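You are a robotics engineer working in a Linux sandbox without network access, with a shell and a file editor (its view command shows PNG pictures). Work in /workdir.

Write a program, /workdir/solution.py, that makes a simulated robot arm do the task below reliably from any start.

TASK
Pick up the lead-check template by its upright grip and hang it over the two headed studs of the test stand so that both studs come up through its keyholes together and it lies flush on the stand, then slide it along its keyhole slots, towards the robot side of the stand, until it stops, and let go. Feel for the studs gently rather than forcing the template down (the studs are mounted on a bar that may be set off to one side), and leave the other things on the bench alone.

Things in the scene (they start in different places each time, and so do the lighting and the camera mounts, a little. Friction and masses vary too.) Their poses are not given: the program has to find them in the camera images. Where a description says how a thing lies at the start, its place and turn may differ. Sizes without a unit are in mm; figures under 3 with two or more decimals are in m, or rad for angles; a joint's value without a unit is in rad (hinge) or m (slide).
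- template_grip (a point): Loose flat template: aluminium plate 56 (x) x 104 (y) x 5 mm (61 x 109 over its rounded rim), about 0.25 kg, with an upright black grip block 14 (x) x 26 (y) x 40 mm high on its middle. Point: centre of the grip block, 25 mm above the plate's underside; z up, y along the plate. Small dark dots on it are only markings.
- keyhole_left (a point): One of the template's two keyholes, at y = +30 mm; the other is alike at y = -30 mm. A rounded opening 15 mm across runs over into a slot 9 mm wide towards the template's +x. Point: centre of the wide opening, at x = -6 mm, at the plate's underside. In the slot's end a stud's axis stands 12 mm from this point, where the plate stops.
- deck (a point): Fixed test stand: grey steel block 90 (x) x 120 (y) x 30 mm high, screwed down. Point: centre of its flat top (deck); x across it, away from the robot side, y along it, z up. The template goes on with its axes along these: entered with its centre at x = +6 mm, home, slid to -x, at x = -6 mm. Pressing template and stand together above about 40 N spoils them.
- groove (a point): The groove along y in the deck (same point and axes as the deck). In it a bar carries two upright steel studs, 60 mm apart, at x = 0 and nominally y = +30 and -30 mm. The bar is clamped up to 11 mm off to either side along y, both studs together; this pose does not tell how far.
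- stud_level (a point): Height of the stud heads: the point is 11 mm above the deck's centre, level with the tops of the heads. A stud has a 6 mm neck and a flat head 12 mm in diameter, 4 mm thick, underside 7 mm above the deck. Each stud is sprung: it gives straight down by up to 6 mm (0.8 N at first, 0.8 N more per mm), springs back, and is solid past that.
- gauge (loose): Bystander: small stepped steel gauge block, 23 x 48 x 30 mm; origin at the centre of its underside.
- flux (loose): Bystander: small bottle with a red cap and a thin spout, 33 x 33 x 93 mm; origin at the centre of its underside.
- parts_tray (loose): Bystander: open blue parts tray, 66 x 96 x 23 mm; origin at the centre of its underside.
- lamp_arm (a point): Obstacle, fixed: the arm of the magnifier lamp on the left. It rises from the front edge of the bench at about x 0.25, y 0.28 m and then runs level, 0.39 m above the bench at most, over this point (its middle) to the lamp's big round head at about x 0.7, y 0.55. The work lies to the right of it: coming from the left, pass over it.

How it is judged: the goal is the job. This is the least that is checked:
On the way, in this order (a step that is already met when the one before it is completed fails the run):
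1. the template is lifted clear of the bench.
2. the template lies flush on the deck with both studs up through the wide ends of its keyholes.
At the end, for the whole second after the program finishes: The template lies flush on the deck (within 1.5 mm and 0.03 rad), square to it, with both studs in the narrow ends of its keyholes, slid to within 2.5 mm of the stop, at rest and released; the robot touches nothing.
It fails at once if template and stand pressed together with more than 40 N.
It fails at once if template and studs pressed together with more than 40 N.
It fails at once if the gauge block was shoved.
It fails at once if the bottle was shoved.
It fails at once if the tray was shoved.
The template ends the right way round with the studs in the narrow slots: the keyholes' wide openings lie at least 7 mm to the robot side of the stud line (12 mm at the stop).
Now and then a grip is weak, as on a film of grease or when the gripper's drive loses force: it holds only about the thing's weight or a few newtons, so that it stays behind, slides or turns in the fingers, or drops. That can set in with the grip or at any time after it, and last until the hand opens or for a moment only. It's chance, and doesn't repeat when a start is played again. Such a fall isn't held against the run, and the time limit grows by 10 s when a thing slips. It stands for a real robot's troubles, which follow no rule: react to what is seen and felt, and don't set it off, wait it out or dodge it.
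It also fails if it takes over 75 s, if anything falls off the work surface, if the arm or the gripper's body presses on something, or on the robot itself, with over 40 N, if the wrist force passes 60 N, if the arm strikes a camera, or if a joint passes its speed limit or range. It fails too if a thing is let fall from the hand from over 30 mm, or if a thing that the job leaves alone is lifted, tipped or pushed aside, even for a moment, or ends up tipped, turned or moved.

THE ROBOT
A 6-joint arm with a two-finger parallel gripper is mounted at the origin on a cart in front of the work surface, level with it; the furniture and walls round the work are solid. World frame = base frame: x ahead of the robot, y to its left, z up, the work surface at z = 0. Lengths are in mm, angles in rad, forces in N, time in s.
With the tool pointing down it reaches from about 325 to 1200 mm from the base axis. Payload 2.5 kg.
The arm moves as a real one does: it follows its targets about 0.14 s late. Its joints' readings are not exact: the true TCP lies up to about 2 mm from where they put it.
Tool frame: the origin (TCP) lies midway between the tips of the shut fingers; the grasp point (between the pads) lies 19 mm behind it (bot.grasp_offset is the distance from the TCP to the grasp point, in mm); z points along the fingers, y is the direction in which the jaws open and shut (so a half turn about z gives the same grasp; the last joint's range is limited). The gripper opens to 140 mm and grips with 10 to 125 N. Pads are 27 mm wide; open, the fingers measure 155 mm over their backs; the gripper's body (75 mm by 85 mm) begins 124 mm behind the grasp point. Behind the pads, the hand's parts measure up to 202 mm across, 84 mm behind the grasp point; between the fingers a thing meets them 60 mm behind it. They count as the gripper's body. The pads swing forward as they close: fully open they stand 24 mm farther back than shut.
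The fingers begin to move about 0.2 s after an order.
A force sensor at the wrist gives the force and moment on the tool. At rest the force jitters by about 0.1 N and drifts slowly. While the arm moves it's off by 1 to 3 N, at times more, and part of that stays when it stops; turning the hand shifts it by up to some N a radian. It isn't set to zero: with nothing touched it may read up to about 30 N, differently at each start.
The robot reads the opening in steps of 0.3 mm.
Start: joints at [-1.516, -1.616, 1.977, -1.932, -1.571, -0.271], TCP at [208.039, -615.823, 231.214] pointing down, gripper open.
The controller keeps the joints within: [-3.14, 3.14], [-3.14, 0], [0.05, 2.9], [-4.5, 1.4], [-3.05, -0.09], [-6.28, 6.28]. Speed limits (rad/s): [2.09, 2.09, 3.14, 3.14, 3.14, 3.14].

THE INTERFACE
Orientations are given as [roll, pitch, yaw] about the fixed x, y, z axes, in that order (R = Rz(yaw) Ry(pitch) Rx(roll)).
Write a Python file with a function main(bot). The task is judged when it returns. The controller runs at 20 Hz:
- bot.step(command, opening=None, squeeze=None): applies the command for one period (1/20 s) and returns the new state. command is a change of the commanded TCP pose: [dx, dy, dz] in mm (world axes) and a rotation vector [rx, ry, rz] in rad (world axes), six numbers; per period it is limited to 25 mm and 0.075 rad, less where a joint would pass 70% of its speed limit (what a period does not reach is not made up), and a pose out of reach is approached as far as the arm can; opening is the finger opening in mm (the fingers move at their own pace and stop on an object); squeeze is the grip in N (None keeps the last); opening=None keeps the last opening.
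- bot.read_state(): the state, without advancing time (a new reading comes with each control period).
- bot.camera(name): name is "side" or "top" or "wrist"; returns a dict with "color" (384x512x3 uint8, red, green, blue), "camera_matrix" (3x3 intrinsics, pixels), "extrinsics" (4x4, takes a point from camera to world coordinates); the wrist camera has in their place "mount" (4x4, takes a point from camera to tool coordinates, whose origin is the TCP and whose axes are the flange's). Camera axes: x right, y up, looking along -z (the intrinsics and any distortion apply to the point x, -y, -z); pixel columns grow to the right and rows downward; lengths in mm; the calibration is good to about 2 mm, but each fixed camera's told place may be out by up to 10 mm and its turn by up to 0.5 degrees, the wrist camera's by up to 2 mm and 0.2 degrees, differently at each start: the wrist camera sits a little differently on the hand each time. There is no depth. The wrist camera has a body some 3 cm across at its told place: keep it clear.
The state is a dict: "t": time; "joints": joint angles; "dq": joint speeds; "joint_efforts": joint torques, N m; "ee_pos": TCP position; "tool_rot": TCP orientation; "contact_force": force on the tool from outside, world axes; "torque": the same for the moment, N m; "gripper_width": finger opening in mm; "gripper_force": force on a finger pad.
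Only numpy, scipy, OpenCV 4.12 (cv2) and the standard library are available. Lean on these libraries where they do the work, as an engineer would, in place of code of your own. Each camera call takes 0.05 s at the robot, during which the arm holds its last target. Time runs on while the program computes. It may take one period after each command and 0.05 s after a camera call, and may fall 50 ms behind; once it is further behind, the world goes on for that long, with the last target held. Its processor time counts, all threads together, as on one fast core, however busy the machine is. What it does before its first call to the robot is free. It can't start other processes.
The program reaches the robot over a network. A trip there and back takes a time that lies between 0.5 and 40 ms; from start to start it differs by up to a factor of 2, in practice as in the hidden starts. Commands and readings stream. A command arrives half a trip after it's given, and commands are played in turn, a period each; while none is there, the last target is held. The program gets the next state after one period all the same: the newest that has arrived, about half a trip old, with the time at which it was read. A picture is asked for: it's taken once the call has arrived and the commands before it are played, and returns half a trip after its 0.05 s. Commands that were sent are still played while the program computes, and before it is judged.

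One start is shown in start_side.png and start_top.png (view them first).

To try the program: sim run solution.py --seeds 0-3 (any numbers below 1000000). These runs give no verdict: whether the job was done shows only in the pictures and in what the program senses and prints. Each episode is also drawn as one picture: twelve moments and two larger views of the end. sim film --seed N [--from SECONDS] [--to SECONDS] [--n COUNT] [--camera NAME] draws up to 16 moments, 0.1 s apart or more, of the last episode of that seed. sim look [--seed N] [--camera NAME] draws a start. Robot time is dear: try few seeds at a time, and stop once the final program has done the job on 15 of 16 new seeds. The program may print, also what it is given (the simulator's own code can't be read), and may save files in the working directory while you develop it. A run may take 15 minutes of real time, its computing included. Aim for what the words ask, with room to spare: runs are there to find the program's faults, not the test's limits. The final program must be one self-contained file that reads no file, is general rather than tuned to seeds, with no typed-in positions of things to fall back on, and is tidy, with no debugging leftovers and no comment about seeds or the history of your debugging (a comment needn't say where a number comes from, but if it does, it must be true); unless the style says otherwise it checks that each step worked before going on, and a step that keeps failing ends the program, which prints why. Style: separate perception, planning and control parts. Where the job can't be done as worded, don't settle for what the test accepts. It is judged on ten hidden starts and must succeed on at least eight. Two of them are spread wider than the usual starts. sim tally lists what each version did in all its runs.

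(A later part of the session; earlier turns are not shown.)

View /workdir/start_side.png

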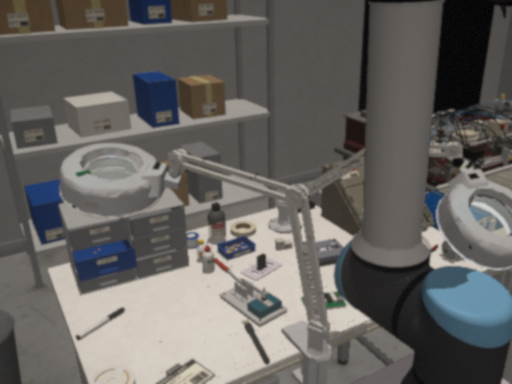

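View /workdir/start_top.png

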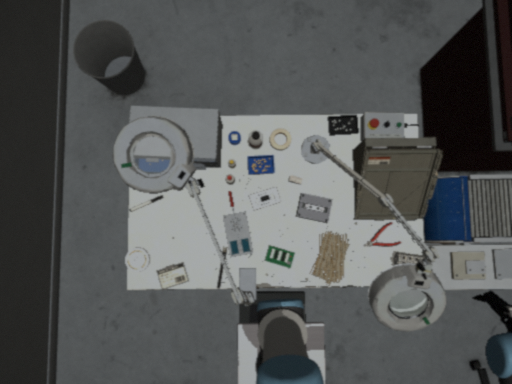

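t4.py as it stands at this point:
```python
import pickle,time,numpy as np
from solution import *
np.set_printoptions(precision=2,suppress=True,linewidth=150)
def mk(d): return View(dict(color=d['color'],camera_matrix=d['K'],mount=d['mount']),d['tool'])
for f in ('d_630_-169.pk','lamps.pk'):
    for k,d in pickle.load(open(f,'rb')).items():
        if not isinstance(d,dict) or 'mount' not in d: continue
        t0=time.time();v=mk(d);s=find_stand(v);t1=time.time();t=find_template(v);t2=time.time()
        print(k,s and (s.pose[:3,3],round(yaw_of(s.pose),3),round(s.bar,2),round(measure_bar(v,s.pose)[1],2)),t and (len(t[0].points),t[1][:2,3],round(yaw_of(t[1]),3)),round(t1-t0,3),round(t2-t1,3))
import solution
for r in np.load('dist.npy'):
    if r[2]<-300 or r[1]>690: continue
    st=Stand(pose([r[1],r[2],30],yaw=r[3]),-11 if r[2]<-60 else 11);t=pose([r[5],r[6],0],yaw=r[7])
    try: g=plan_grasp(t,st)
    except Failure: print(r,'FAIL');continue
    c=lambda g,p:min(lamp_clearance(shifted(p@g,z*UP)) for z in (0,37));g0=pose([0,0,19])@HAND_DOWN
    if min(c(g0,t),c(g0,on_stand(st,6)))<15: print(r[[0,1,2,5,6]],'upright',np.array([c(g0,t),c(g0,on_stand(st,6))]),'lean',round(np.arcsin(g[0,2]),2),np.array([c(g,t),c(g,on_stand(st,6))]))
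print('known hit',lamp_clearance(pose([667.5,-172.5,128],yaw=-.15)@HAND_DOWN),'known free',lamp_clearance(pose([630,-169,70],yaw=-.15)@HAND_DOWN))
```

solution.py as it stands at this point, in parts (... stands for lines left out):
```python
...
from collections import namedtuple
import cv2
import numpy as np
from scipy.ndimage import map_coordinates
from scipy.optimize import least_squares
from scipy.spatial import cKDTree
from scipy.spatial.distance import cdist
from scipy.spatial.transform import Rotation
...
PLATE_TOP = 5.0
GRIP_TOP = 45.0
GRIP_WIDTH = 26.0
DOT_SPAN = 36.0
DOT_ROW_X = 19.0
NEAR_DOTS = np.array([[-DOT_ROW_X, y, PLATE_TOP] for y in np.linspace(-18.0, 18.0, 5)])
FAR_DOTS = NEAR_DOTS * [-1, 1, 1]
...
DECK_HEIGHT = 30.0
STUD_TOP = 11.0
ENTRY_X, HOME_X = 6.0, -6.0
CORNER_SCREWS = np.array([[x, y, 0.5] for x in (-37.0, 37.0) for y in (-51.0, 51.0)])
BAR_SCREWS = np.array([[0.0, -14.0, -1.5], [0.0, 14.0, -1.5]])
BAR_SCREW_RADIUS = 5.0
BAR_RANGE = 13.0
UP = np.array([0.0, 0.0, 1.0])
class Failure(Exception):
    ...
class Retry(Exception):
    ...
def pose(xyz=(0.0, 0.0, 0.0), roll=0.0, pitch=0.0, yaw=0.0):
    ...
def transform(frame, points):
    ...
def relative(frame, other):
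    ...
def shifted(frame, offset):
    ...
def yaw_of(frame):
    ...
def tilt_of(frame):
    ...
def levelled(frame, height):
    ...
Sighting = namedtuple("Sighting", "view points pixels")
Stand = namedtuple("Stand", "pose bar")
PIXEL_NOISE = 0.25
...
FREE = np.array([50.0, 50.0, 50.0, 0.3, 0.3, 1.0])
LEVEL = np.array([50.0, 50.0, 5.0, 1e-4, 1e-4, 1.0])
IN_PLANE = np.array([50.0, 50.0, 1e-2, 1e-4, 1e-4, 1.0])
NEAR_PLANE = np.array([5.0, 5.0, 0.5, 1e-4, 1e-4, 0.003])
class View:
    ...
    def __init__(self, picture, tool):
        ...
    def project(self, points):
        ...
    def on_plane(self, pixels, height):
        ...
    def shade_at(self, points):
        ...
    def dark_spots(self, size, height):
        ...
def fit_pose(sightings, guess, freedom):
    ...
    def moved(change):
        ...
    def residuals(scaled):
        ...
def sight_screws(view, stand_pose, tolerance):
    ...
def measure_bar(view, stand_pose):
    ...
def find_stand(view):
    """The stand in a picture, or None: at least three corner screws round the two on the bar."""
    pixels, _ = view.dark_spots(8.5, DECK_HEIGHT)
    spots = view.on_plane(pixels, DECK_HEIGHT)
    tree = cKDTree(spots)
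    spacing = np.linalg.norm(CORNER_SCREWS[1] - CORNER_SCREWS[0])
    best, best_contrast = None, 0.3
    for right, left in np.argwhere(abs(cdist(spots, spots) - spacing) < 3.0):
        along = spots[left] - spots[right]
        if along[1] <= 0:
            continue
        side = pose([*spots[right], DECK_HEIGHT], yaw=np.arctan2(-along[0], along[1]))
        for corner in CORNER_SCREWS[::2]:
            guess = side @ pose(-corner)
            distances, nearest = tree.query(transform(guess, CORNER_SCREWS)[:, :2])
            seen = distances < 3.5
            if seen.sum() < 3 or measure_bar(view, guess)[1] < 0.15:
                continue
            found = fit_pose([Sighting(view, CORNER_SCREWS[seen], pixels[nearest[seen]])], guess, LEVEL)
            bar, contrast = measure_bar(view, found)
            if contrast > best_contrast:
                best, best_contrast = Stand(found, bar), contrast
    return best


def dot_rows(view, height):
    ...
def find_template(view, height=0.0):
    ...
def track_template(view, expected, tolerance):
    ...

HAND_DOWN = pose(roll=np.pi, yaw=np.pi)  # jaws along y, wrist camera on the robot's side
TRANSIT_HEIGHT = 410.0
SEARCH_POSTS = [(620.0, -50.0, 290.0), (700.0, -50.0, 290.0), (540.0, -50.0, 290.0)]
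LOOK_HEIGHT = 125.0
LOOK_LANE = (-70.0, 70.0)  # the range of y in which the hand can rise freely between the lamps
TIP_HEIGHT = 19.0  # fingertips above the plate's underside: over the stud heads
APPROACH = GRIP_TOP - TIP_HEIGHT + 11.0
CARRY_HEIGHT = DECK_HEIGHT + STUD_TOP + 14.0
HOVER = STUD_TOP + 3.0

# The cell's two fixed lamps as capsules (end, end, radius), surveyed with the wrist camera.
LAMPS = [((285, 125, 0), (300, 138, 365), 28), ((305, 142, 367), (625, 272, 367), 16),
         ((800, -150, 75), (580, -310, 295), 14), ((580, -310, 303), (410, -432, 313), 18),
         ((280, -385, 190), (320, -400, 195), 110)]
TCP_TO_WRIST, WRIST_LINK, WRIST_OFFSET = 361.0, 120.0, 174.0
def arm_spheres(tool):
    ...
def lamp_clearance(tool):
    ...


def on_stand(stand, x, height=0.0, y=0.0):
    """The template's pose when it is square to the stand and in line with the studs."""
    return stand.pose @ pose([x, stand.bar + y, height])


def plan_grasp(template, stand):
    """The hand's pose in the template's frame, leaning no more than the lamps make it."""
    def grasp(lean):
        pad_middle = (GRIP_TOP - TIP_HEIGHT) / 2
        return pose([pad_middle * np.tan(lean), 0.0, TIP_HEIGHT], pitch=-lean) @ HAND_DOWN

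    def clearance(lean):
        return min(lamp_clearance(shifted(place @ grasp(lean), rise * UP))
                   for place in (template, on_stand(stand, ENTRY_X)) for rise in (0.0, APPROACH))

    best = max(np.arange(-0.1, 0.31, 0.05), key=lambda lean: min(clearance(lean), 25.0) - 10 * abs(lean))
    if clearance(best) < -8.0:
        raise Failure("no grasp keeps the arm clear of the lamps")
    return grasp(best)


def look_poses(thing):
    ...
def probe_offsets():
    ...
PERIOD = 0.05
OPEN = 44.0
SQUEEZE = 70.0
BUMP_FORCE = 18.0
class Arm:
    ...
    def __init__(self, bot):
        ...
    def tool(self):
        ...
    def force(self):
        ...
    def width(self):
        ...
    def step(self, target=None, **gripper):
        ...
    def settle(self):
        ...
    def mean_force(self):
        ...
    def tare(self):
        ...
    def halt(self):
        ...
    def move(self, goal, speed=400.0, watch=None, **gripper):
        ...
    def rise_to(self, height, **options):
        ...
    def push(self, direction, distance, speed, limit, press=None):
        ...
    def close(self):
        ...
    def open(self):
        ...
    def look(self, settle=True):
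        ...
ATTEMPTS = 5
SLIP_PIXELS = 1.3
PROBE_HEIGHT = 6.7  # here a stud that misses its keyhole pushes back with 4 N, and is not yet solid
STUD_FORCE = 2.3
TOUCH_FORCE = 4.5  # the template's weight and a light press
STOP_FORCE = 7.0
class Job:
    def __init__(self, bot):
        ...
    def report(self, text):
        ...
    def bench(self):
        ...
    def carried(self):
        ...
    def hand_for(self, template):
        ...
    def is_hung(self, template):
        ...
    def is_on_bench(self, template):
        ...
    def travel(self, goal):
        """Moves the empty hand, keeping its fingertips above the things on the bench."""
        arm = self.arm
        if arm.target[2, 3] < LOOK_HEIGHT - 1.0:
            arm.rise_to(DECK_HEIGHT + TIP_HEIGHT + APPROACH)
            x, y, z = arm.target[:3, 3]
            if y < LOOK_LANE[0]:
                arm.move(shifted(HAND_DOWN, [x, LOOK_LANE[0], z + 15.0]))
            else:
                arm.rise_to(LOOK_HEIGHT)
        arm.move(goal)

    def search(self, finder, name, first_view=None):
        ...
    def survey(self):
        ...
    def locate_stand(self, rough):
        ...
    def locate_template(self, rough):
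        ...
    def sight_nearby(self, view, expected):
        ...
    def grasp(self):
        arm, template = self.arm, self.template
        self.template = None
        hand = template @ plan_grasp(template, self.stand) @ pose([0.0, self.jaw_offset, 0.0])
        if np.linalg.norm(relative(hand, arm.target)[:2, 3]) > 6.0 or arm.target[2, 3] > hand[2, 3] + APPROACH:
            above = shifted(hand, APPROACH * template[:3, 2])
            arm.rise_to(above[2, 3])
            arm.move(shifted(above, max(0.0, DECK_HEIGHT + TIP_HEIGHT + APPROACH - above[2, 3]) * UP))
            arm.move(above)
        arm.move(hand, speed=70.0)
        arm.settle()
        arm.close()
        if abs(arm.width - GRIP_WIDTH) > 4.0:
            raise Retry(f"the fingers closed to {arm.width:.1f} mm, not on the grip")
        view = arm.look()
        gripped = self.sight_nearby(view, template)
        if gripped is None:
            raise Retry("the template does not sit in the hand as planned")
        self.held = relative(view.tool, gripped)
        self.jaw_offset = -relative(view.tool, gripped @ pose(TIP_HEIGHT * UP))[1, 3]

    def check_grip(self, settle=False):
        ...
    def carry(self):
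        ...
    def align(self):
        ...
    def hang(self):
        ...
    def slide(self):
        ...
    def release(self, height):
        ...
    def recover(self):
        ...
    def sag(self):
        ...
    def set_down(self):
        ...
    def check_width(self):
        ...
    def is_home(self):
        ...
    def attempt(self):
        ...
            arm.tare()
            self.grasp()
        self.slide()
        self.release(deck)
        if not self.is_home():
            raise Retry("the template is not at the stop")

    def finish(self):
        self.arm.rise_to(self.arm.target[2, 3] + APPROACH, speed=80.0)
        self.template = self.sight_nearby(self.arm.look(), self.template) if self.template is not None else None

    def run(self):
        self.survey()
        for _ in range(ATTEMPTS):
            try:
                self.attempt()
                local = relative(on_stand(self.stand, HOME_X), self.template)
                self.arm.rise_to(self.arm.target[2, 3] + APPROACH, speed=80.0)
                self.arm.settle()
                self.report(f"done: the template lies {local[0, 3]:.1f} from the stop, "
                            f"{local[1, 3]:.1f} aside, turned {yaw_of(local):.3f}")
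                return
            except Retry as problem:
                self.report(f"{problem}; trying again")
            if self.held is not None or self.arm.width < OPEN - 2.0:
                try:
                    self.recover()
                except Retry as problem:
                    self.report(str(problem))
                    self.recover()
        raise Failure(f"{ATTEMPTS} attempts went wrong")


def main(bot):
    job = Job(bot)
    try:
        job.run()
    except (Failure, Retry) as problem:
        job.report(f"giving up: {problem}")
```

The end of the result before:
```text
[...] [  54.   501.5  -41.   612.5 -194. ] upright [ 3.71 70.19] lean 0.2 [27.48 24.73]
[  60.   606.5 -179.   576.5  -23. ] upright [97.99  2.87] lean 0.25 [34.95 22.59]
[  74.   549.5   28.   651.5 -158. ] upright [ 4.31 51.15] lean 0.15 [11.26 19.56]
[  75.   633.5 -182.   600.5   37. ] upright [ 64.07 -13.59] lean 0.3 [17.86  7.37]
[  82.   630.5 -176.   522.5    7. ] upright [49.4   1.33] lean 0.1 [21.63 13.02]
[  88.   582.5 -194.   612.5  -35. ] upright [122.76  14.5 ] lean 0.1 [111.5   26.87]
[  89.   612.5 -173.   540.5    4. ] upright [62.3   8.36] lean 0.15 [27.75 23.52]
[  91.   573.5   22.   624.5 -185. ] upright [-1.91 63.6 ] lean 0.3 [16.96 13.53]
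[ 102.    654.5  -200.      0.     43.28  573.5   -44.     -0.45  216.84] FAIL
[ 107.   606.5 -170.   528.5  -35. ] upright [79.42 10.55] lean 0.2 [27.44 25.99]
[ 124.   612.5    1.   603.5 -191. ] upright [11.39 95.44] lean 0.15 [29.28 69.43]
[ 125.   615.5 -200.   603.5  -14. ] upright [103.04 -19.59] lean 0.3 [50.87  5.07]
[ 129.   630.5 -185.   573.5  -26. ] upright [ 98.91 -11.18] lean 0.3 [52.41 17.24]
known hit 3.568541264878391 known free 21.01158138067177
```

```bash
cd /workdir; python3 - <<'E'
s=open('solution.py').read()
s=s.replace("best, best_contrast = None, 0.3","best, best_contrast = None, 0.4").replace("measure_bar(view, guess)[1] < 0.15","measure_bar(view, guess)[1] < 0.2")
s=s.replace('''        return pose([pad_middle * np.tan(lean), 0.0, TIP_HEIGHT], pitch=-lean) @ HAND_DOWN
''','''        return pose([pad_middle * np.tan(lean), 0.0, TIP_HEIGHT + 6.0 * abs(lean)], pitch=-lean) @ HAND_DOWN
''')
s=s.replace('''        return min(lamp_clearance(shifted(place @ grasp(lean), rise * UP))
                   for place in (template, on_stand(stand, ENTRY_X)) for rise in (0.0, APPROACH))

    best = max(np.arange(-0.1, 0.31, 0.05)''','''        hands = [place @ grasp(lean) for place in (template, on_stand(stand, ENTRY_X))]
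        raised = [shifted(hand, max(0.0, CARRY_HEIGHT + TIP_HEIGHT - hand[2, 3]) * UP) for hand in hands]
        return min(map(lamp_clearance, hands + raised + [backed_off(hand) for hand in hands]))

    best = max(np.arange(-0.1, 0.46, 0.05)''')
s=s.replace('''def plan_grasp(''','''def backed_off(hand):
    """The hand drawn back along its fingers until they are clear of the grip."""
    return hand @ pose([0.0, 0.0, -APPROACH])


def plan_grasp(''')
s=s.replace("APPROACH = GRIP_TOP - TIP_HEIGHT + 11.0","APPROACH = GRIP_TOP - TIP_HEIGHT + 13.0")
i=s.index("    def finish(self)");j=s.index("    def run(self)")
s=s[:i]+s[j:]
s=s.replace("self.arm.rise_to(self.arm.target[2, 3] + APPROACH, speed=80.0)","self.arm.move(backed_off(self.arm.target), speed=80.0)")
s=s.replace('''            above = shifted(hand, APPROACH * template[:3, 2])
            arm.rise_to(above[2, 3])
            arm.move(shifted(above, max(0.0, DECK_HEIGHT + TIP_HEIGHT + APPROACH - above[2, 3]) * UP))
            arm.move(above)
''','''            above = backed_off(hand)
            self.travel(shifted(above, max(0.0, DECK_HEIGHT + STUD_TOP + 25.0 - above[2, 3]) * UP))
            arm.move(above)
''')
s=s.replace('''            arm.rise_to(DECK_HEIGHT + TIP_HEIGHT + APPROACH)
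            x, y, z = arm.target[:3, 3]
            if y < LOOK_LANE[0]:
                arm.move(shifted(HAND_DOWN, [x, LOOK_LANE[0], z + 15.0]))
            else:
                arm.rise_to(LOOK_HEIGHT)
''','''            if arm.target[2, 3] < DECK_HEIGHT + GRIP_TOP + 5.0:
                arm.move(backed_off(arm.target))
            arm.rise_to(DECK_HEIGHT + GRIP_TOP + 10.0)
            x, y = arm.target[:2, 3]
            if y < LOOK_LANE[0]:
                arm.move(shifted(arm.target, [0.0, LOOK_LANE[0] - y, 15.0]))
            arm.rise_to(LOOK_HEIGHT)
''')
s=s.replace("self.jaw_offset = -relative(view.tool, gripped @ pose(TIP_HEIGHT * UP))[1, 3]","self.jaw_offset = -self.held[1, 3]")
open('solution.py','w').write(s)
E
sed -i "s/lamp_clearance(shifted(p@g,z\*UP)) for z in (0,37)/lamp_clearance(shifted(p@g,z*UP)) for z in (0,25)/" t4.py; python3 t4.py | tail -19
cat > mk.sh <<'E'
# dev build: solution + recorder
(sed 's/^def main(bot):/def real_main(bot):/' solution.py; cat rec.py; [ -n "$1" ] && cat $1) > dev.py
E
cat > rec.py <<'E'

import pickle,os
class Rec:
    def __init__(s,bot):s.bot=bot;s.log=[];s.pics=[]
    def read_state(s):s.st=s.bot.read_state();return s.st
    def step(s,c,**k):
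        s.st=st=s.bot.step(c,**k);s.log.append(np.r_[st['t'],st['ee_pos'],st['contact_force'],st['gripper_width'],st['gripper_force'],c[:3]]);return st
    def camera(s,n):
        c=s.bot.camera(n);s.pics.append(dict(color=c['color'],K=c['camera_matrix'],mount=c['mount'],tool=pose(s.st['ee_pos'],*s.st['tool_rot']),t=s.st['t']));return c
def main(bot):
    r=Rec(bot);f=bot.read_state()['contact_force']
    try:real_main(r)
    finally:
        r.camera('wrist');os.makedirs('rec',exist_ok=True)
        n=f"rec/{r.pics[0]['mount'][0,3]:.2f}_{r.pics[0]['mount'][1,3]:.2f}.pk";print(n);pickle.dump(dict(log=np.array(r.log),pics=r.pics),open(n,'wb'))
E
sh mk.sh; sim run dev.py --seeds 4
```

```text
[   4.   645.5 -176.   645.5   10. ] upright [102.98  -6.7 ] lean 0.3 [62.95 25.56]
[   7.   630.5 -161.   591.5   -5. ] upright [91.14  5.43] lean 0.25 [34.73 22.56]
[  21.   579.5    4.   627.5 -170. ] upright [ 7.1  81.13] lean 0.25 [22.47 25.43]
[  47.   615.5 -173.   612.5   46. ] upright [62.51  3.26] lean 0.3 [52.89 26.44]
[  49.   576.5 -194.   543.5  -56. ] upright [103.45   6.18] lean 0.25 [66.24 24.03]
[  54.   501.5  -41.   612.5 -194. ] upright [ 4.43 70.19] lean 0.2 [30.79 24.87]
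[  60.   606.5 -179.   576.5  -23. ] upright [97.99  2.87] lean 0.25 [34.96 23.04]
[  74.   549.5   28.   651.5 -158. ] upright [ 4.31 51.15] lean 0.15 [11.22 19.76]
[  75.   633.5 -182.   600.5   37. ] upright [ 64.07 -13.59] lean 0.3 [17.93  8.15]
[  82.   630.5 -176.   522.5    7. ] upright [49.4   1.33] lean 0.1 [21.63 13.  ]
[  88.   582.5 -194.   612.5  -35. ] upright [122.76  14.58] lean 0.1 [111.49  28.25]
[  89.   612.5 -173.   540.5    4. ] upright [62.3   8.36] lean 0.15 [27.76 23.63]
[  91.   573.5   22.   624.5 -185. ] upright [-2.17 63.6 ] lean 0.3 [20.52 13.55]
[ 102.   654.5 -200.   573.5  -44. ] upright [112.42 -23.24] lean 0.35 [17.21 -2.53]
[ 107.   606.5 -170.   528.5  -35. ] upright [79.42 10.55] lean 0.2 [27.46 26.11]
[ 124.   612.5    1.   603.5 -191. ] upright [12.76 95.44] lean 0.15 [32.28 69.56]
[ 125.   615.5 -200.   603.5  -14. ] upright [103.04 -19.59] lean 0.4 [34.35 20.78]
[ 129.   630.5 -185.   573.5  -26. ] upright [ 98.91 -11.18] lean 0.35 [47.74 24.48]
known hit 3.568541264878391 known free 21.01158138067177
seed 4: ran (26.15 s)
  peaks (forces smoothed over 0.04 s; joint_speed as a share of its limit): {'wrist_N': 8.88, 'joint_speed': 0.67}
  printed:
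      5.9 s  stand at [ 645.5 -179.3], turned -0.17, bar set off by 10.9
      8.1 s  template at [6.435e+02 1.170e+01 5.000e-01], turned -0.09, tilted 0.00
     12.7 s  template lifted
     19.6 s  template on the deck, felt at a height of 0.6
     22.7 s  the slide was stopped
     24.7 s  done: the template lies -0.3 from the stop, -0.1 aside, turned 0.001
    rec/81.56_-4.48.pk
seed 4 drawn, picture: /workdir/pics/film_5_4.png
1 run
```

View /workdir/pics/film_5_4.png

```bash
cd /workdir; cat > ins.py <<'E'
import pickle,sys,cv2,numpy as np
np.set_printoptions(precision=2,suppress=True,linewidth=170,threshold=100000)
D=pickle.load(open(sys.argv[1],'rb'));L=D['log'];a,b=map(float,sys.argv[2:4])
print(L[(L[:,0]>a)&(L[:,0]<b)][::int(sys.argv[4]) if len(sys.argv)>4 else 1])
P=D['pics'];ims=[]
for p in P:
    im=p['color'][90:330,96:416,::-1].copy();cv2.putText(im,'%.1f'%p['t'],(5,20),0,.7,(0,0,255),2);ims.append(im)
ims+=[ims[0]*0]*(-len(ims)%6)
cv2.imwrite('m.png',np.vstack([np.hstack(ims[i:i+6]) for i in range(0,len(ims),6)]))
E
python3 ins.py rec/81.56_-4.48.pk 16 24.7; python3 -c "
import pickle,cv2,numpy as np
P=pickle.load(open('rec/81.56_-4.48.pk','rb'))['pics']
cv2.imwrite('m2.png',np.vstack([np.hstack([cv2.resize(P[i]['color'][110:300,130:390,::-1],None,fx=3.5,fy=3.5,interpolation=2) for i in r]) for r in ((-4,-3),(-2,-1))]))"
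```

View /workdir/m2.png

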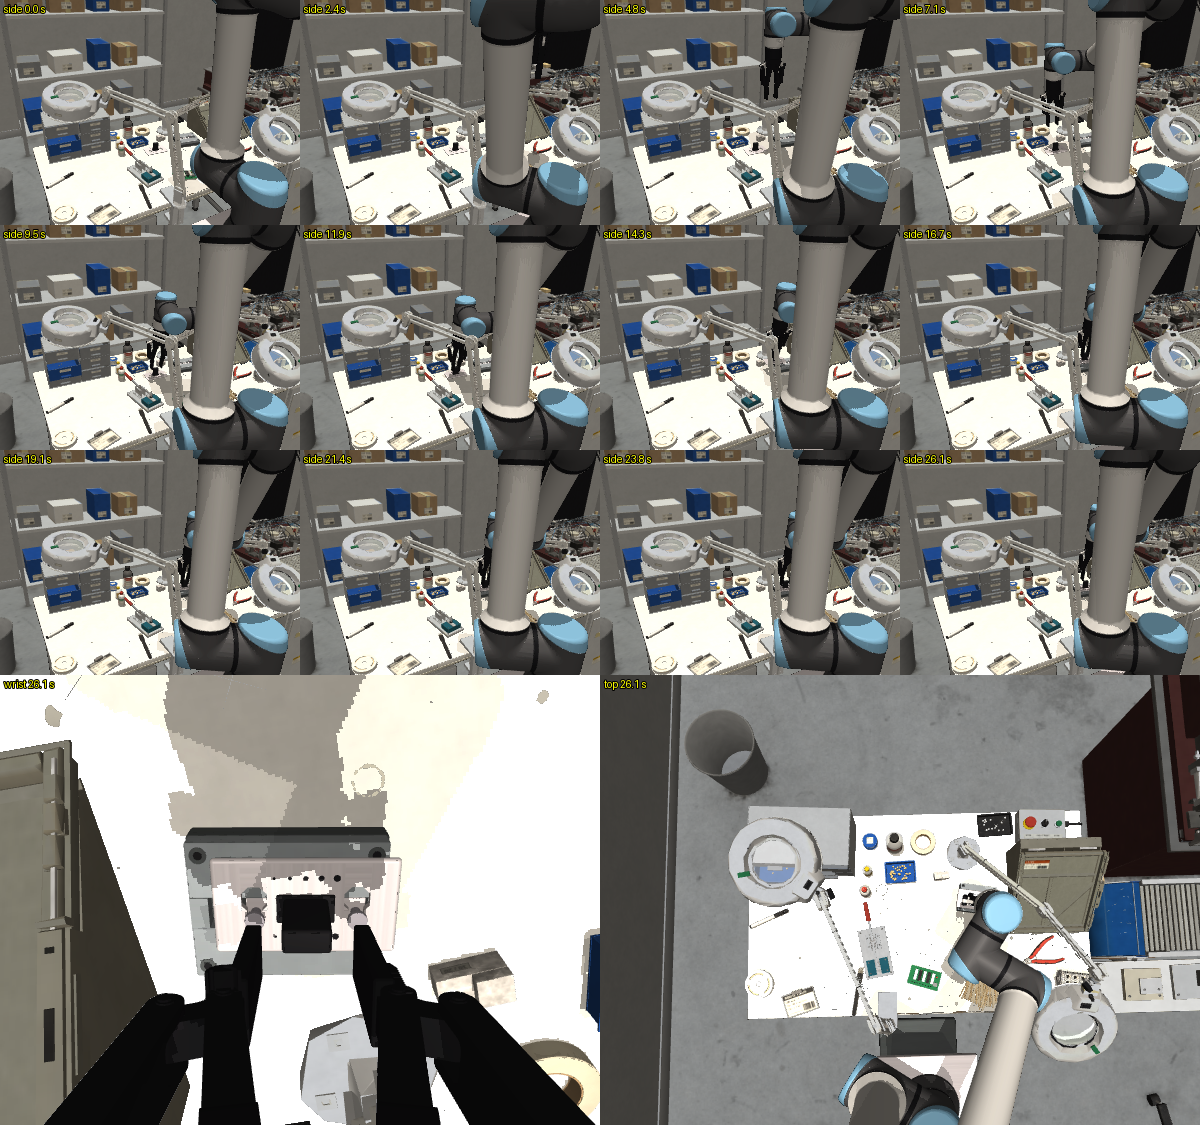

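```text
[[  16.01  656.   -169.42   65.14   -3.5     4.08   -4.54   22.97   68.39    0.      0.      0.  ]
 [  16.06  656.03 -169.36   64.97   -3.65    4.15   -4.17   22.97   68.39    0.      0.      0.  ]
 [  16.11  656.   -169.36   64.88   -3.45    4.31   -4.25   22.97   68.39    0.      0.      0.  ]
 [  16.16  656.08 -169.41   64.91   -3.46    4.32   -4.15   22.97   68.39    0.      0.      0.  ]
 [  16.3   656.08 -169.36   64.87   -3.6     4.24   -4.16   22.97   68.39    0.13   -0.16   -0.99]
 [  16.35  656.07 -169.4    64.8    -3.76    4.28   -4.09   22.97   68.39    0.13   -0.16   -0.99]
 [  16.4   656.17 -169.44   64.62   -3.6     4.3    -3.74   22.97   68.39    0.      0.      0.  ]
 [  16.45  656.24 -169.56   64.05   -3.4     4.55   -3.87   22.97   68.39    0.      0.      0.  ]
 [  16.5   656.25 -169.64   63.49   -3.44    4.36   -3.88   22.97   68.39    0.      0.      0.  ]
 [  16.55  656.23 -169.66   63.16   -3.32    4.1    -4.12   22.97   68.39    0.      0.      0.  ]
 [  16.6   656.32 -169.69   63.03   -3.11    4.3    -4.16   22.97   68.39    0.      0.      0.  ]
 [  16.65  656.25 -169.7    62.87   -3.1     4.61   -4.14   22.97   68.39    0.      0.      0.  ]
 [  16.7   656.34 -169.72   62.9    -3.15    4.55   -3.96   22.97   68.39    0.      0.      0.  ]
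 [  16.75  656.33 -169.68   62.87   -3.28    4.53   -3.92   22.97   68.39    0.      0.      0.  ]
 [  16.8   656.31 -169.71   62.85   -3.23    4.52   -3.97   22.97   68.39    0.      0.      0.  ]
 [  16.85  656.32 -169.72   62.85   -3.24    4.51   -3.97   22.97   68.39    0.      0.     -0.45]
 [  16.9   656.32 -169.73   62.84   -3.32    4.53   -3.83   22.97   68.39    0.      0.     -0.45]
 [  16.95  656.32 -169.76   62.75   -3.3     4.66   -3.69   22.97   68.39    0.      0.     -0.45]
 [  17.    656.38 -169.74   62.51   -3.45    4.48   -3.82   22.97   68.39    0.      0.     -0.45]
 [  17.05  656.35 -169.71   62.16   -3.1     4.8    -3.7    22.97   68.39    0.      0.     -0.45]
 [  17.1   656.34 -169.74   61.73   -3.49    4.51   -3.95   22.97   68.39    0.      0.     -0.45]
 [  17.15  656.32 -169.69   61.31   -3.64    4.52   -3.81   22.97   68.39    0.      0.     -0.45]
 [  17.2   656.35 -169.73   60.89   -3.38    4.34   -3.53   22.97   68.39    0.      0.     -0.45]
 [  17.25  656.33 -169.69   60.42   -3.2     3.85   -3.9    22.97   68.39    0.      0.     -0.45]
 [  17.3   656.35 -169.75   59.99   -3.68    4.54   -3.89   22.97   68.39    0.      0.     -0.45]
 [  17.35  656.36 -169.74   59.6    -3.3     4.53   -3.67   22.97   68.39    0.      0.     -0.45]
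 [  17.4   656.32 -169.7    59.07   -3.1     4.2    -3.9    22.97   68.39    0.      0.     -0.45]
 [  17.45  656.33 -169.73   58.65   -3.18    4.24   -4.29   22.97   68.39    0.      0.     -0.45]
 [  17.5   656.33 -169.71   58.2    -3.      4.58   -3.75   22.97   68.39    0.      0.      0.  ]
 [  17.55  656.32 -169.71   57.74   -3.22    4.64   -4.01   22.97   68.39    0.      0.      0.  ]
 [  17.6   656.34 -169.72   57.46   -3.13    4.47   -3.99   22.97   68.39    0.      0.      0.  ]
 [  17.65  656.32 -169.71   57.22   -3.12    4.43   -3.96   22.97   68.39    0.      0.      0.  ]
 [  17.7   656.3  -169.77   57.11   -3.05    4.68   -4.     22.97   68.39    0.      0.      0.  ]
 [  17.75  656.33 -169.69   57.04   -3.04    4.47   -3.94   22.97   68.39    0.      0.      0.  ]
 [  17.8   656.33 -169.67   57.1    -3.15    4.57   -3.92   22.97   68.39    0.      0.     -0.25]
 [  17.85  656.33 -169.74   57.1    -3.16    4.62   -3.85   22.97   68.39    0.      0.     -0.25]
 [  17.9   656.32 -169.7    56.99   -3.19    4.8    -4.08   22.97   68.39    0.      0.     -0.25]
 [  17.95  656.35 -169.74   56.88   -2.99    4.64   -3.94   22.97   68.39    0.      0.     -0.25]
 [  18.    656.35 -169.72   56.69   -3.12    4.63   -4.12   22.97   68.39    0.      0.     -0.25]
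 [  18.05  656.31 -169.73   56.45   -3.23    4.18   -3.64   22.97   68.39    0.      0.     -0.25]
 [  18.1   656.31 -169.73   56.21   -3.13    4.09   -3.86   22.97   68.39    0.      0.     -0.25]
 [  18.15  656.33 -169.68   55.95   -2.96    4.29   -3.76   22.97   68.39    0.      0.     -0.25]
 [  18.2   656.33 -169.74   55.71   -3.07    3.92   -3.95   22.97   68.39    0.      0.     -0.25]
 [  18.25  656.32 -169.71   55.43   -3.18    3.93   -4.27   22.97   68.39    0.      0.     -0.25]
 [  18.3   656.37 -169.74   55.27   -3.47    3.71   -4.56   22.97   68.39    0.      0.     -0.25]
 [  18.35  656.3  -169.7    54.93   -2.99    3.67   -4.37   22.97   68.39    0.      0.     -0.25]
 [  18.4   656.33 -169.67   54.72   -3.28    3.85   -3.94   22.97   68.39    0.      0.     -0.25]
 [  18.45  656.33 -169.7    54.44   -3.42    4.1    -3.82   22.97   68.39    0.      0.     -0.25]
 [  18.5   656.34 -169.71   54.22   -3.37    4.17   -4.05   22.97   68.39    0.      0.     -0.25]
 [  18.55  656.31 -169.72   53.96   -3.45    3.91   -4.01   22.97   68.39    0.      0.     -0.25]
 [  18.6   656.33 -169.69   53.73   -3.49    4.11   -4.06   22.97   68.39    0.      0.     -0.25]
 [  18.65  656.29 -169.7    53.43   -3.53    4.07   -4.05   22.97   68.39    0.      0.     -0.25]
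 [  18.7   656.3  -169.68   53.18   -3.78    4.14   -3.95   22.97   68.39    0.      0.     -0.25]
 [  18.75  656.34 -169.74   52.98   -3.58    4.17   -3.89   22.97   68.39    0.      0.     -0.25]
 [  18.8   656.33 -169.73   52.72   -3.59    4.11   -4.09   22.97   68.39    0.      0.     -0.25]
 [  18.85  656.34 -169.73   52.5    -3.53    4.3    -4.2    22.97   68.39    0.      0.     -0.25]
 [  18.9   656.37 -169.76   52.29   -3.7     3.86   -3.68   22.97   68.39    0.      0.     -0.25]
 [  18.95  656.34 -169.67   51.96   -3.37    3.98   -3.84   22.97   68.39    0.      0.     -0.25]
 [  19.    656.37 -169.74   51.76   -3.49    4.23   -3.62   22.97   68.39    0.      0.     -0.25]
 [  19.05  656.33 -169.69   51.46   -3.39    4.06   -3.99   22.97   68.39    0.      0.     -0.25]
 [  19.1   656.34 -169.7    51.25   -3.46    4.43   -2.35   22.97   68.57    0.      0.     -0.25]
 [  19.15  656.43 -169.81   51.09   -3.83    4.7     0.4    22.97   68.84    0.      0.     -0.25]
 [  19.2   656.62 -169.86   51.05   -4.41    4.64    3.19   22.97   69.12    0.      0.     -0.25]
 [  19.25  656.86 -170.02   51.09   -5.07    5.18    5.91   22.97   69.43    0.07   -0.06    0.99]
 [  19.3   656.98 -170.09   51.07   -4.77    5.05    7.38   22.97   69.58    0.      0.      0.  ]
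 [  19.35  656.98 -170.1    51.08   -2.42    4.23    1.14   22.97   68.93    0.      0.      0.  ]
 [  19.4   656.88 -170.03   51.13   -3.07    4.08   -0.32   22.97   68.83    0.      0.      0.  ]
 [  19.45  656.77 -169.99   51.13   -3.26    4.22   -1.08   22.97   68.78    0.      0.      0.  ]
 [  19.5   656.75 -170.02   51.18   -3.01    4.09   -1.09   22.97   68.77    0.      0.      0.  ]
 [  19.55  656.68 -169.96   51.16   -3.      4.24   -1.27   22.97   68.76    0.      0.      0.  ]
 [  19.69  656.7  -169.93   51.17   -3.      4.15   -1.22   22.97   68.75    0.      0.      0.  ]
 [  19.74  656.69 -169.97   51.16   -2.93    4.25   -1.28   22.97   68.75    0.      0.      0.  ]
 [  19.79  656.64 -169.93   51.12   -2.96    4.26   -1.2    22.97   68.75    0.      0.      0.  ]
 [  19.84  656.67 -169.96   51.17   -2.94    4.27   -1.3    22.97   68.75   -0.39    0.07    0.  ]
 [  19.89  656.71 -169.99   51.2    -2.85    4.3    -1.24   22.97   68.75   -0.39    0.07   -0.  ]
 [  19.94  656.59 -169.9    51.18   -2.75    4.53   -1.37   22.97   68.75   -0.39    0.07   -0.  ]
 [  19.99  656.34 -169.85   51.15   -2.66    4.29   -1.29   22.97   68.75   -0.39    0.07   -0.  ]
 [  20.04  656.02 -169.86   51.17   -2.46    4.18   -1.6    22.97   68.75   -0.39    0.07   -0.  ]
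 [  20.09  655.67 -169.77   51.16   -2.79    4.09   -1.45   22.97   68.75   -0.39    0.07   -0.  ]
 [  20.14  655.32 -169.72   51.22   -2.76    4.72   -1.38   22.97   68.74   -0.39    0.07   -0.  ]
 [  20.19  654.88 -169.63   51.12   -2.85    4.33   -1.27   22.97   68.74   -0.39    0.07   -0.  ]
 [  20.24  654.52 -169.6    51.15   -2.85    4.52   -1.23   22.97   68.75   -0.39    0.07   -0.  ]
 [  20.29  654.2  -169.47   51.18   -2.77    4.09   -1.21   22.97   68.74   -0.39    0.07    0.  ]
 [  20.34  653.73 -169.45   51.15   -2.99    4.07   -1.07   22.97   68.75   -0.39    0.07    0.  ]
 [  20.39  653.32 -169.36   51.11   -2.52    4.36   -1.4    22.97   68.75   -0.39    0.07    0.  ]
 [  20.44  652.94 -169.3    51.1    -2.34    4.51   -1.45   22.97   68.75   -0.39    0.07   -0.  ]
 [  20.49  652.52 -169.21   51.11   -2.88    4.31   -1.2    22.97   68.74   -0.39    0.07   -0.  ]
 [  20.54  652.12 -169.14   51.13   -2.83    4.13   -1.42   22.97   68.75   -0.39    0.07    0.  ]
 [  20.59  651.8  -169.14   51.2    -2.68    3.96   -1.34   22.97   68.74   -0.39    0.07   -0.  ]
 [  20.64  651.38 -169.05   51.18   -2.99    4.32   -1.27   22.97   68.75   -0.39    0.07   -0.  ]
 [  20.69  650.97 -168.98   51.14   -2.88    4.24   -1.35   22.97   68.74   -0.39    0.07   -0.  ]
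 [  20.74  650.57 -168.95   51.12   -3.15    4.15   -1.49   22.97   68.75   -0.39    0.07   -0.  ]
 [  20.79  650.21 -168.89   51.18   -3.28    4.17   -1.29   22.97   68.74   -0.39    0.07   -0.  ]
 [  20.84  649.79 -168.81   51.15   -2.98    4.22   -1.24   22.97   68.75   -0.39    0.07   -0.  ]
 [  20.89  649.43 -168.72   51.16   -2.94    4.11   -1.42   22.97   68.74   -0.39    0.07   -0.  ]
 [  20.94  649.02 -168.68   51.15   -3.44    4.12   -1.64   22.97   68.74   -0.39    0.07   -0.  ]
 [  20.99  648.64 -168.62   51.13   -3.14    4.39   -1.46   22.97   68.74   -0.39    0.07   -0.  ]
 [  21.04  648.21 -168.54   51.13   -3.7     4.39   -1.56   22.97   68.74    0.      0.     -0.  ]
 [  21.09  647.82 -168.45   51.11   -3.55    4.43   -1.26   22.97   68.75    0.      0.     -0.  ]
 [  21.14  647.52 -168.41   51.13   -3.62    4.49   -1.1    22.97   68.74    0.      0.     -0.  ]
 [  21.19  647.36 -168.42   51.11   -3.47    4.49   -1.26   22.97   68.74   -0.15    0.02    0.  ]
 [  21.24  647.29 -168.35   51.11   -3.4     4.33   -1.11   22.97   68.74   -0.15    0.02   -0.  ]
 [  21.29  647.21 -168.32   51.1    -3.43    4.2    -1.04   22.97   68.74   -0.15    0.02    0.  ]
 [  21.34  647.09 -168.31   51.07   -3.34    4.38   -1.36   22.97   68.74   -0.15    0.02    0.  ]
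 [  21.39  647.02 -168.3    51.15   -3.35    4.36   -1.23   22.97   68.74   -0.15    0.02   -0.  ]
 [  21.44  646.83 -168.28   51.08   -3.14    4.33   -1.23   22.97   68.74   -0.15    0.02    0.  ]
 [  21.49  646.69 -168.3    51.11   -3.4     4.65   -1.21   22.97   68.74   -0.15    0.02    0.  ]
 [  21.54  646.53 -168.21   51.09   -3.4     4.46   -1.44   22.97   68.74   -0.15    0.02    0.  ]
 [  21.59  646.42 -168.24   51.16   -3.42    4.49   -1.06   22.97   68.74   -0.15    0.02   -0.  ]
 [  21.64  646.28 -168.2    51.13   -3.24    4.55   -1.33   22.97   68.74   -0.15    0.02    0.  ]
 [  21.69  646.07 -168.19   51.07   -3.17    4.49   -1.07   22.97   68.74   -0.15    0.02   -0.  ]
 [  21.74  645.98 -168.16   51.14   -3.24    4.64   -1.28   22.97   68.74   -0.15    0.02    0.  ]
 [  21.79  645.84 -168.13   51.13   -3.07    4.47   -1.01   22.97   68.74   -0.15    0.02   -0.  ]
 [  21.84  645.67 -168.11   51.12   -3.29    4.66   -1.15   22.97   68.74   -0.15    0.02    0.  ]
 [  21.89  645.56 -168.09   51.16   -3.22    4.53   -1.2    22.97   68.74   -0.15    0.02    0.  ]
 [  21.94  645.4  -168.06   51.12   -3.19    4.37   -0.99   22.97   68.74   -0.15    0.02    0.  ]
 [  21.99  645.23 -168.03   51.14   -3.03    4.56   -1.05   22.97   68.74   -0.15    0.02    0.  ]
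 [  22.04  645.03 -167.96   51.06   -2.73    4.8    -1.29   22.97   68.74   -0.15    0.02    0.  ]
 [  22.09  644.95 -168.01   51.14   -2.78    4.48   -1.37   22.97   68.74   -0.15    0.02   -0.  ]
 [  22.14  644.82 -167.97   51.14   -2.84    4.41   -1.4    22.97   68.74   -0.15    0.02   -0.  ]
 [  22.19  644.63 -167.94   51.12   -2.7     4.64   -1.43   22.97   68.74   -0.15    0.02   -0.  ]
 [  22.24  644.52 -167.87   51.14   -2.67    4.61   -1.54   22.97   68.74   -0.15    0.02   -0.  ]
 [  22.29  644.38 -167.9    51.13   -2.1     4.34   -1.73   22.97   68.62   -0.15    0.02   -0.  ]
 [  22.34  644.3  -167.88   51.19   -1.1     4.31   -2.33   22.97   68.55   -0.15    0.02   -0.  ]
 [  22.39  644.23 -167.84   51.24   -0.13    4.24   -2.66   22.97   68.48   -0.15    0.02   -0.01]
 [  22.44  644.13 -167.84   51.25    0.52    4.26   -3.34   22.97   68.41   -0.15    0.02   -0.01]
 [  22.49  644.01 -167.81   51.25    1.25    4.05   -3.58   22.97   68.35   -0.15    0.02   -0.02]
 [  22.54  643.93 -167.82   51.28    2.18    3.95   -4.11   22.97   68.37   -0.15    0.02   -0.02]
 [  22.59  643.86 -167.78   51.31    3.01    3.58   -4.64   22.97   68.38   -0.15    0.02   -0.02]
 [  22.64  643.8  -167.87   51.37    3.76    3.58   -4.81   22.97   68.39   -0.15    0.02   -0.02]
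 [  22.69  643.73 -167.82   51.38    4.66    3.31   -5.18   22.97   68.4     1.03   -0.32    0.45]
 [  22.74  643.65 -167.79   51.48    4.97    3.25   -5.32   22.97   68.4     0.      0.      0.  ]
 [  22.79  643.82 -167.83   51.52    3.33    3.96   -4.99   22.97   68.47    0.      0.      0.  ]
 [  22.84  643.99 -167.83   51.59    1.97    4.53   -4.43   22.97   68.58    0.      0.      0.  ]
 [  22.89  644.02 -167.84   51.54    1.27    4.23   -3.92   22.97   68.63    0.      0.      0.  ]
 [  22.94  644.02 -167.87   51.55    0.96    4.24   -4.06   22.97   68.64    0.      0.      0.  ]
 [  22.99  644.06 -167.88   51.53    0.67    4.43   -3.83   22.97   68.65    0.      0.      0.  ]
 [  23.04  644.04 -167.93   51.54    0.68    4.47   -3.74   22.97   68.65    0.      0.      0.  ]
 [  23.09  644.02 -167.89   51.55    0.52    4.31   -3.78   22.97   68.65    0.      0.      0.  ]
 [  23.14  644.01 -167.93   51.49    0.61    4.31   -3.83   22.97   68.65    0.      0.      0.  ]
 [  23.19  644.02 -167.9    51.51    0.63    4.38   -3.75   22.97   68.65    0.      0.      0.  ]
 [  23.24  644.03 -167.91   51.53    1.47    3.53   -4.28   23.93   47.85    0.      0.      0.  ]
 [  23.29  643.92 -167.89   51.45   -3.24    4.65   -1.67   34.77    0.      0.      0.      0.  ]
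 [  23.34  643.83 -167.92   51.45   -3.36    4.36   -1.74   43.38    0.      0.      0.      0.  ]
 [  23.39  643.79 -167.86   51.35   -3.33    4.17   -1.73   44.02    0.      0.      0.      0.  ]
 [  23.44  643.79 -167.83   51.4    -3.41    4.25   -1.7    44.02    0.      0.      0.      0.  ]
 [  23.49  643.76 -167.9    51.35   -3.38    4.29   -1.7    44.02    0.      0.      0.      0.  ]
 [  23.63  643.77 -167.86   51.36   -3.36    4.24   -1.77   44.02    0.     -0.07    0.01    0.37]
 [  23.68  643.78 -167.94   51.4    -3.37    4.25   -1.6    44.02    0.     -0.22    0.04    1.09]
 [  23.73  643.76 -167.92   51.57   -3.21    4.08   -1.55   44.02    0.     -0.35    0.06    1.77]
 [  23.78  643.61 -167.91   51.93   -3.14    3.95   -2.01   44.02    0.     -0.48    0.08    2.38]
 [  23.83  643.34 -167.87   52.7    -2.68    4.13   -1.5    44.02    0.     -0.58    0.1     2.9 ]
 [  23.88  643.12 -167.77   54.25   -2.92    4.36   -1.49   44.02    0.     -0.66    0.11    3.3 ]
 [  23.93  642.67 -167.65   56.21   -3.53    3.64   -3.05   44.02    0.     -0.72    0.12    3.58]
 [  23.98  642.19 -167.61   58.8    -3.61    4.01   -2.46   44.02    0.     -0.75    0.13    3.73]
 [  24.03  641.59 -167.51   61.78   -2.29    5.05   -1.61   44.02    0.     -0.75    0.13    3.73]
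 [  24.08  640.97 -167.4    65.17   -2.49    4.37   -0.82   44.02    0.     -0.72    0.12    3.58]
 [  24.13  640.27 -167.3    68.63   -3.03    4.68   -1.42   44.02    0.     -0.66    0.11    3.3 ]
 [  24.18  639.59 -167.19   72.29   -1.64    5.1    -2.06   44.02    0.     -0.58    0.1     2.9 ]
 [  24.23  638.93 -167.08   75.82   -3.3     4.66   -2.1    44.02    0.     -0.48    0.08    2.38]
 [  24.28  638.23 -167.01   79.15   -3.75    4.36   -1.32   44.02    0.     -0.35    0.06    1.77]
 [  24.33  637.71 -166.86   82.14   -3.5     4.49   -2.09   44.02    0.     -0.22    0.04    1.09]
 [  24.38  637.25 -166.81   84.75   -3.66    4.5    -1.55   44.02    0.     -0.07    0.01    0.37]
 [  24.43  636.79 -166.74   86.69   -2.95    4.14   -1.93   44.02    0.      0.      0.      0.  ]
 [  24.48  636.57 -166.69   88.12   -2.92    4.29   -2.27   44.02    0.      0.      0.      0.  ]
 [  24.53  636.41 -166.7    88.93   -3.68    4.48   -1.87   44.02    0.      0.      0.      0.  ]
 [  24.58  636.27 -166.64   89.31   -3.47    4.64   -1.96   44.02    0.      0.      0.      0.  ]
 [  24.63  636.23 -166.68   89.54   -3.39    4.41   -1.96   44.02    0.      0.      0.      0.  ]
 [  24.68  636.17 -166.6    89.59   -3.17    4.6    -1.91   44.02    0.      0.      0.      0.  ]]
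```

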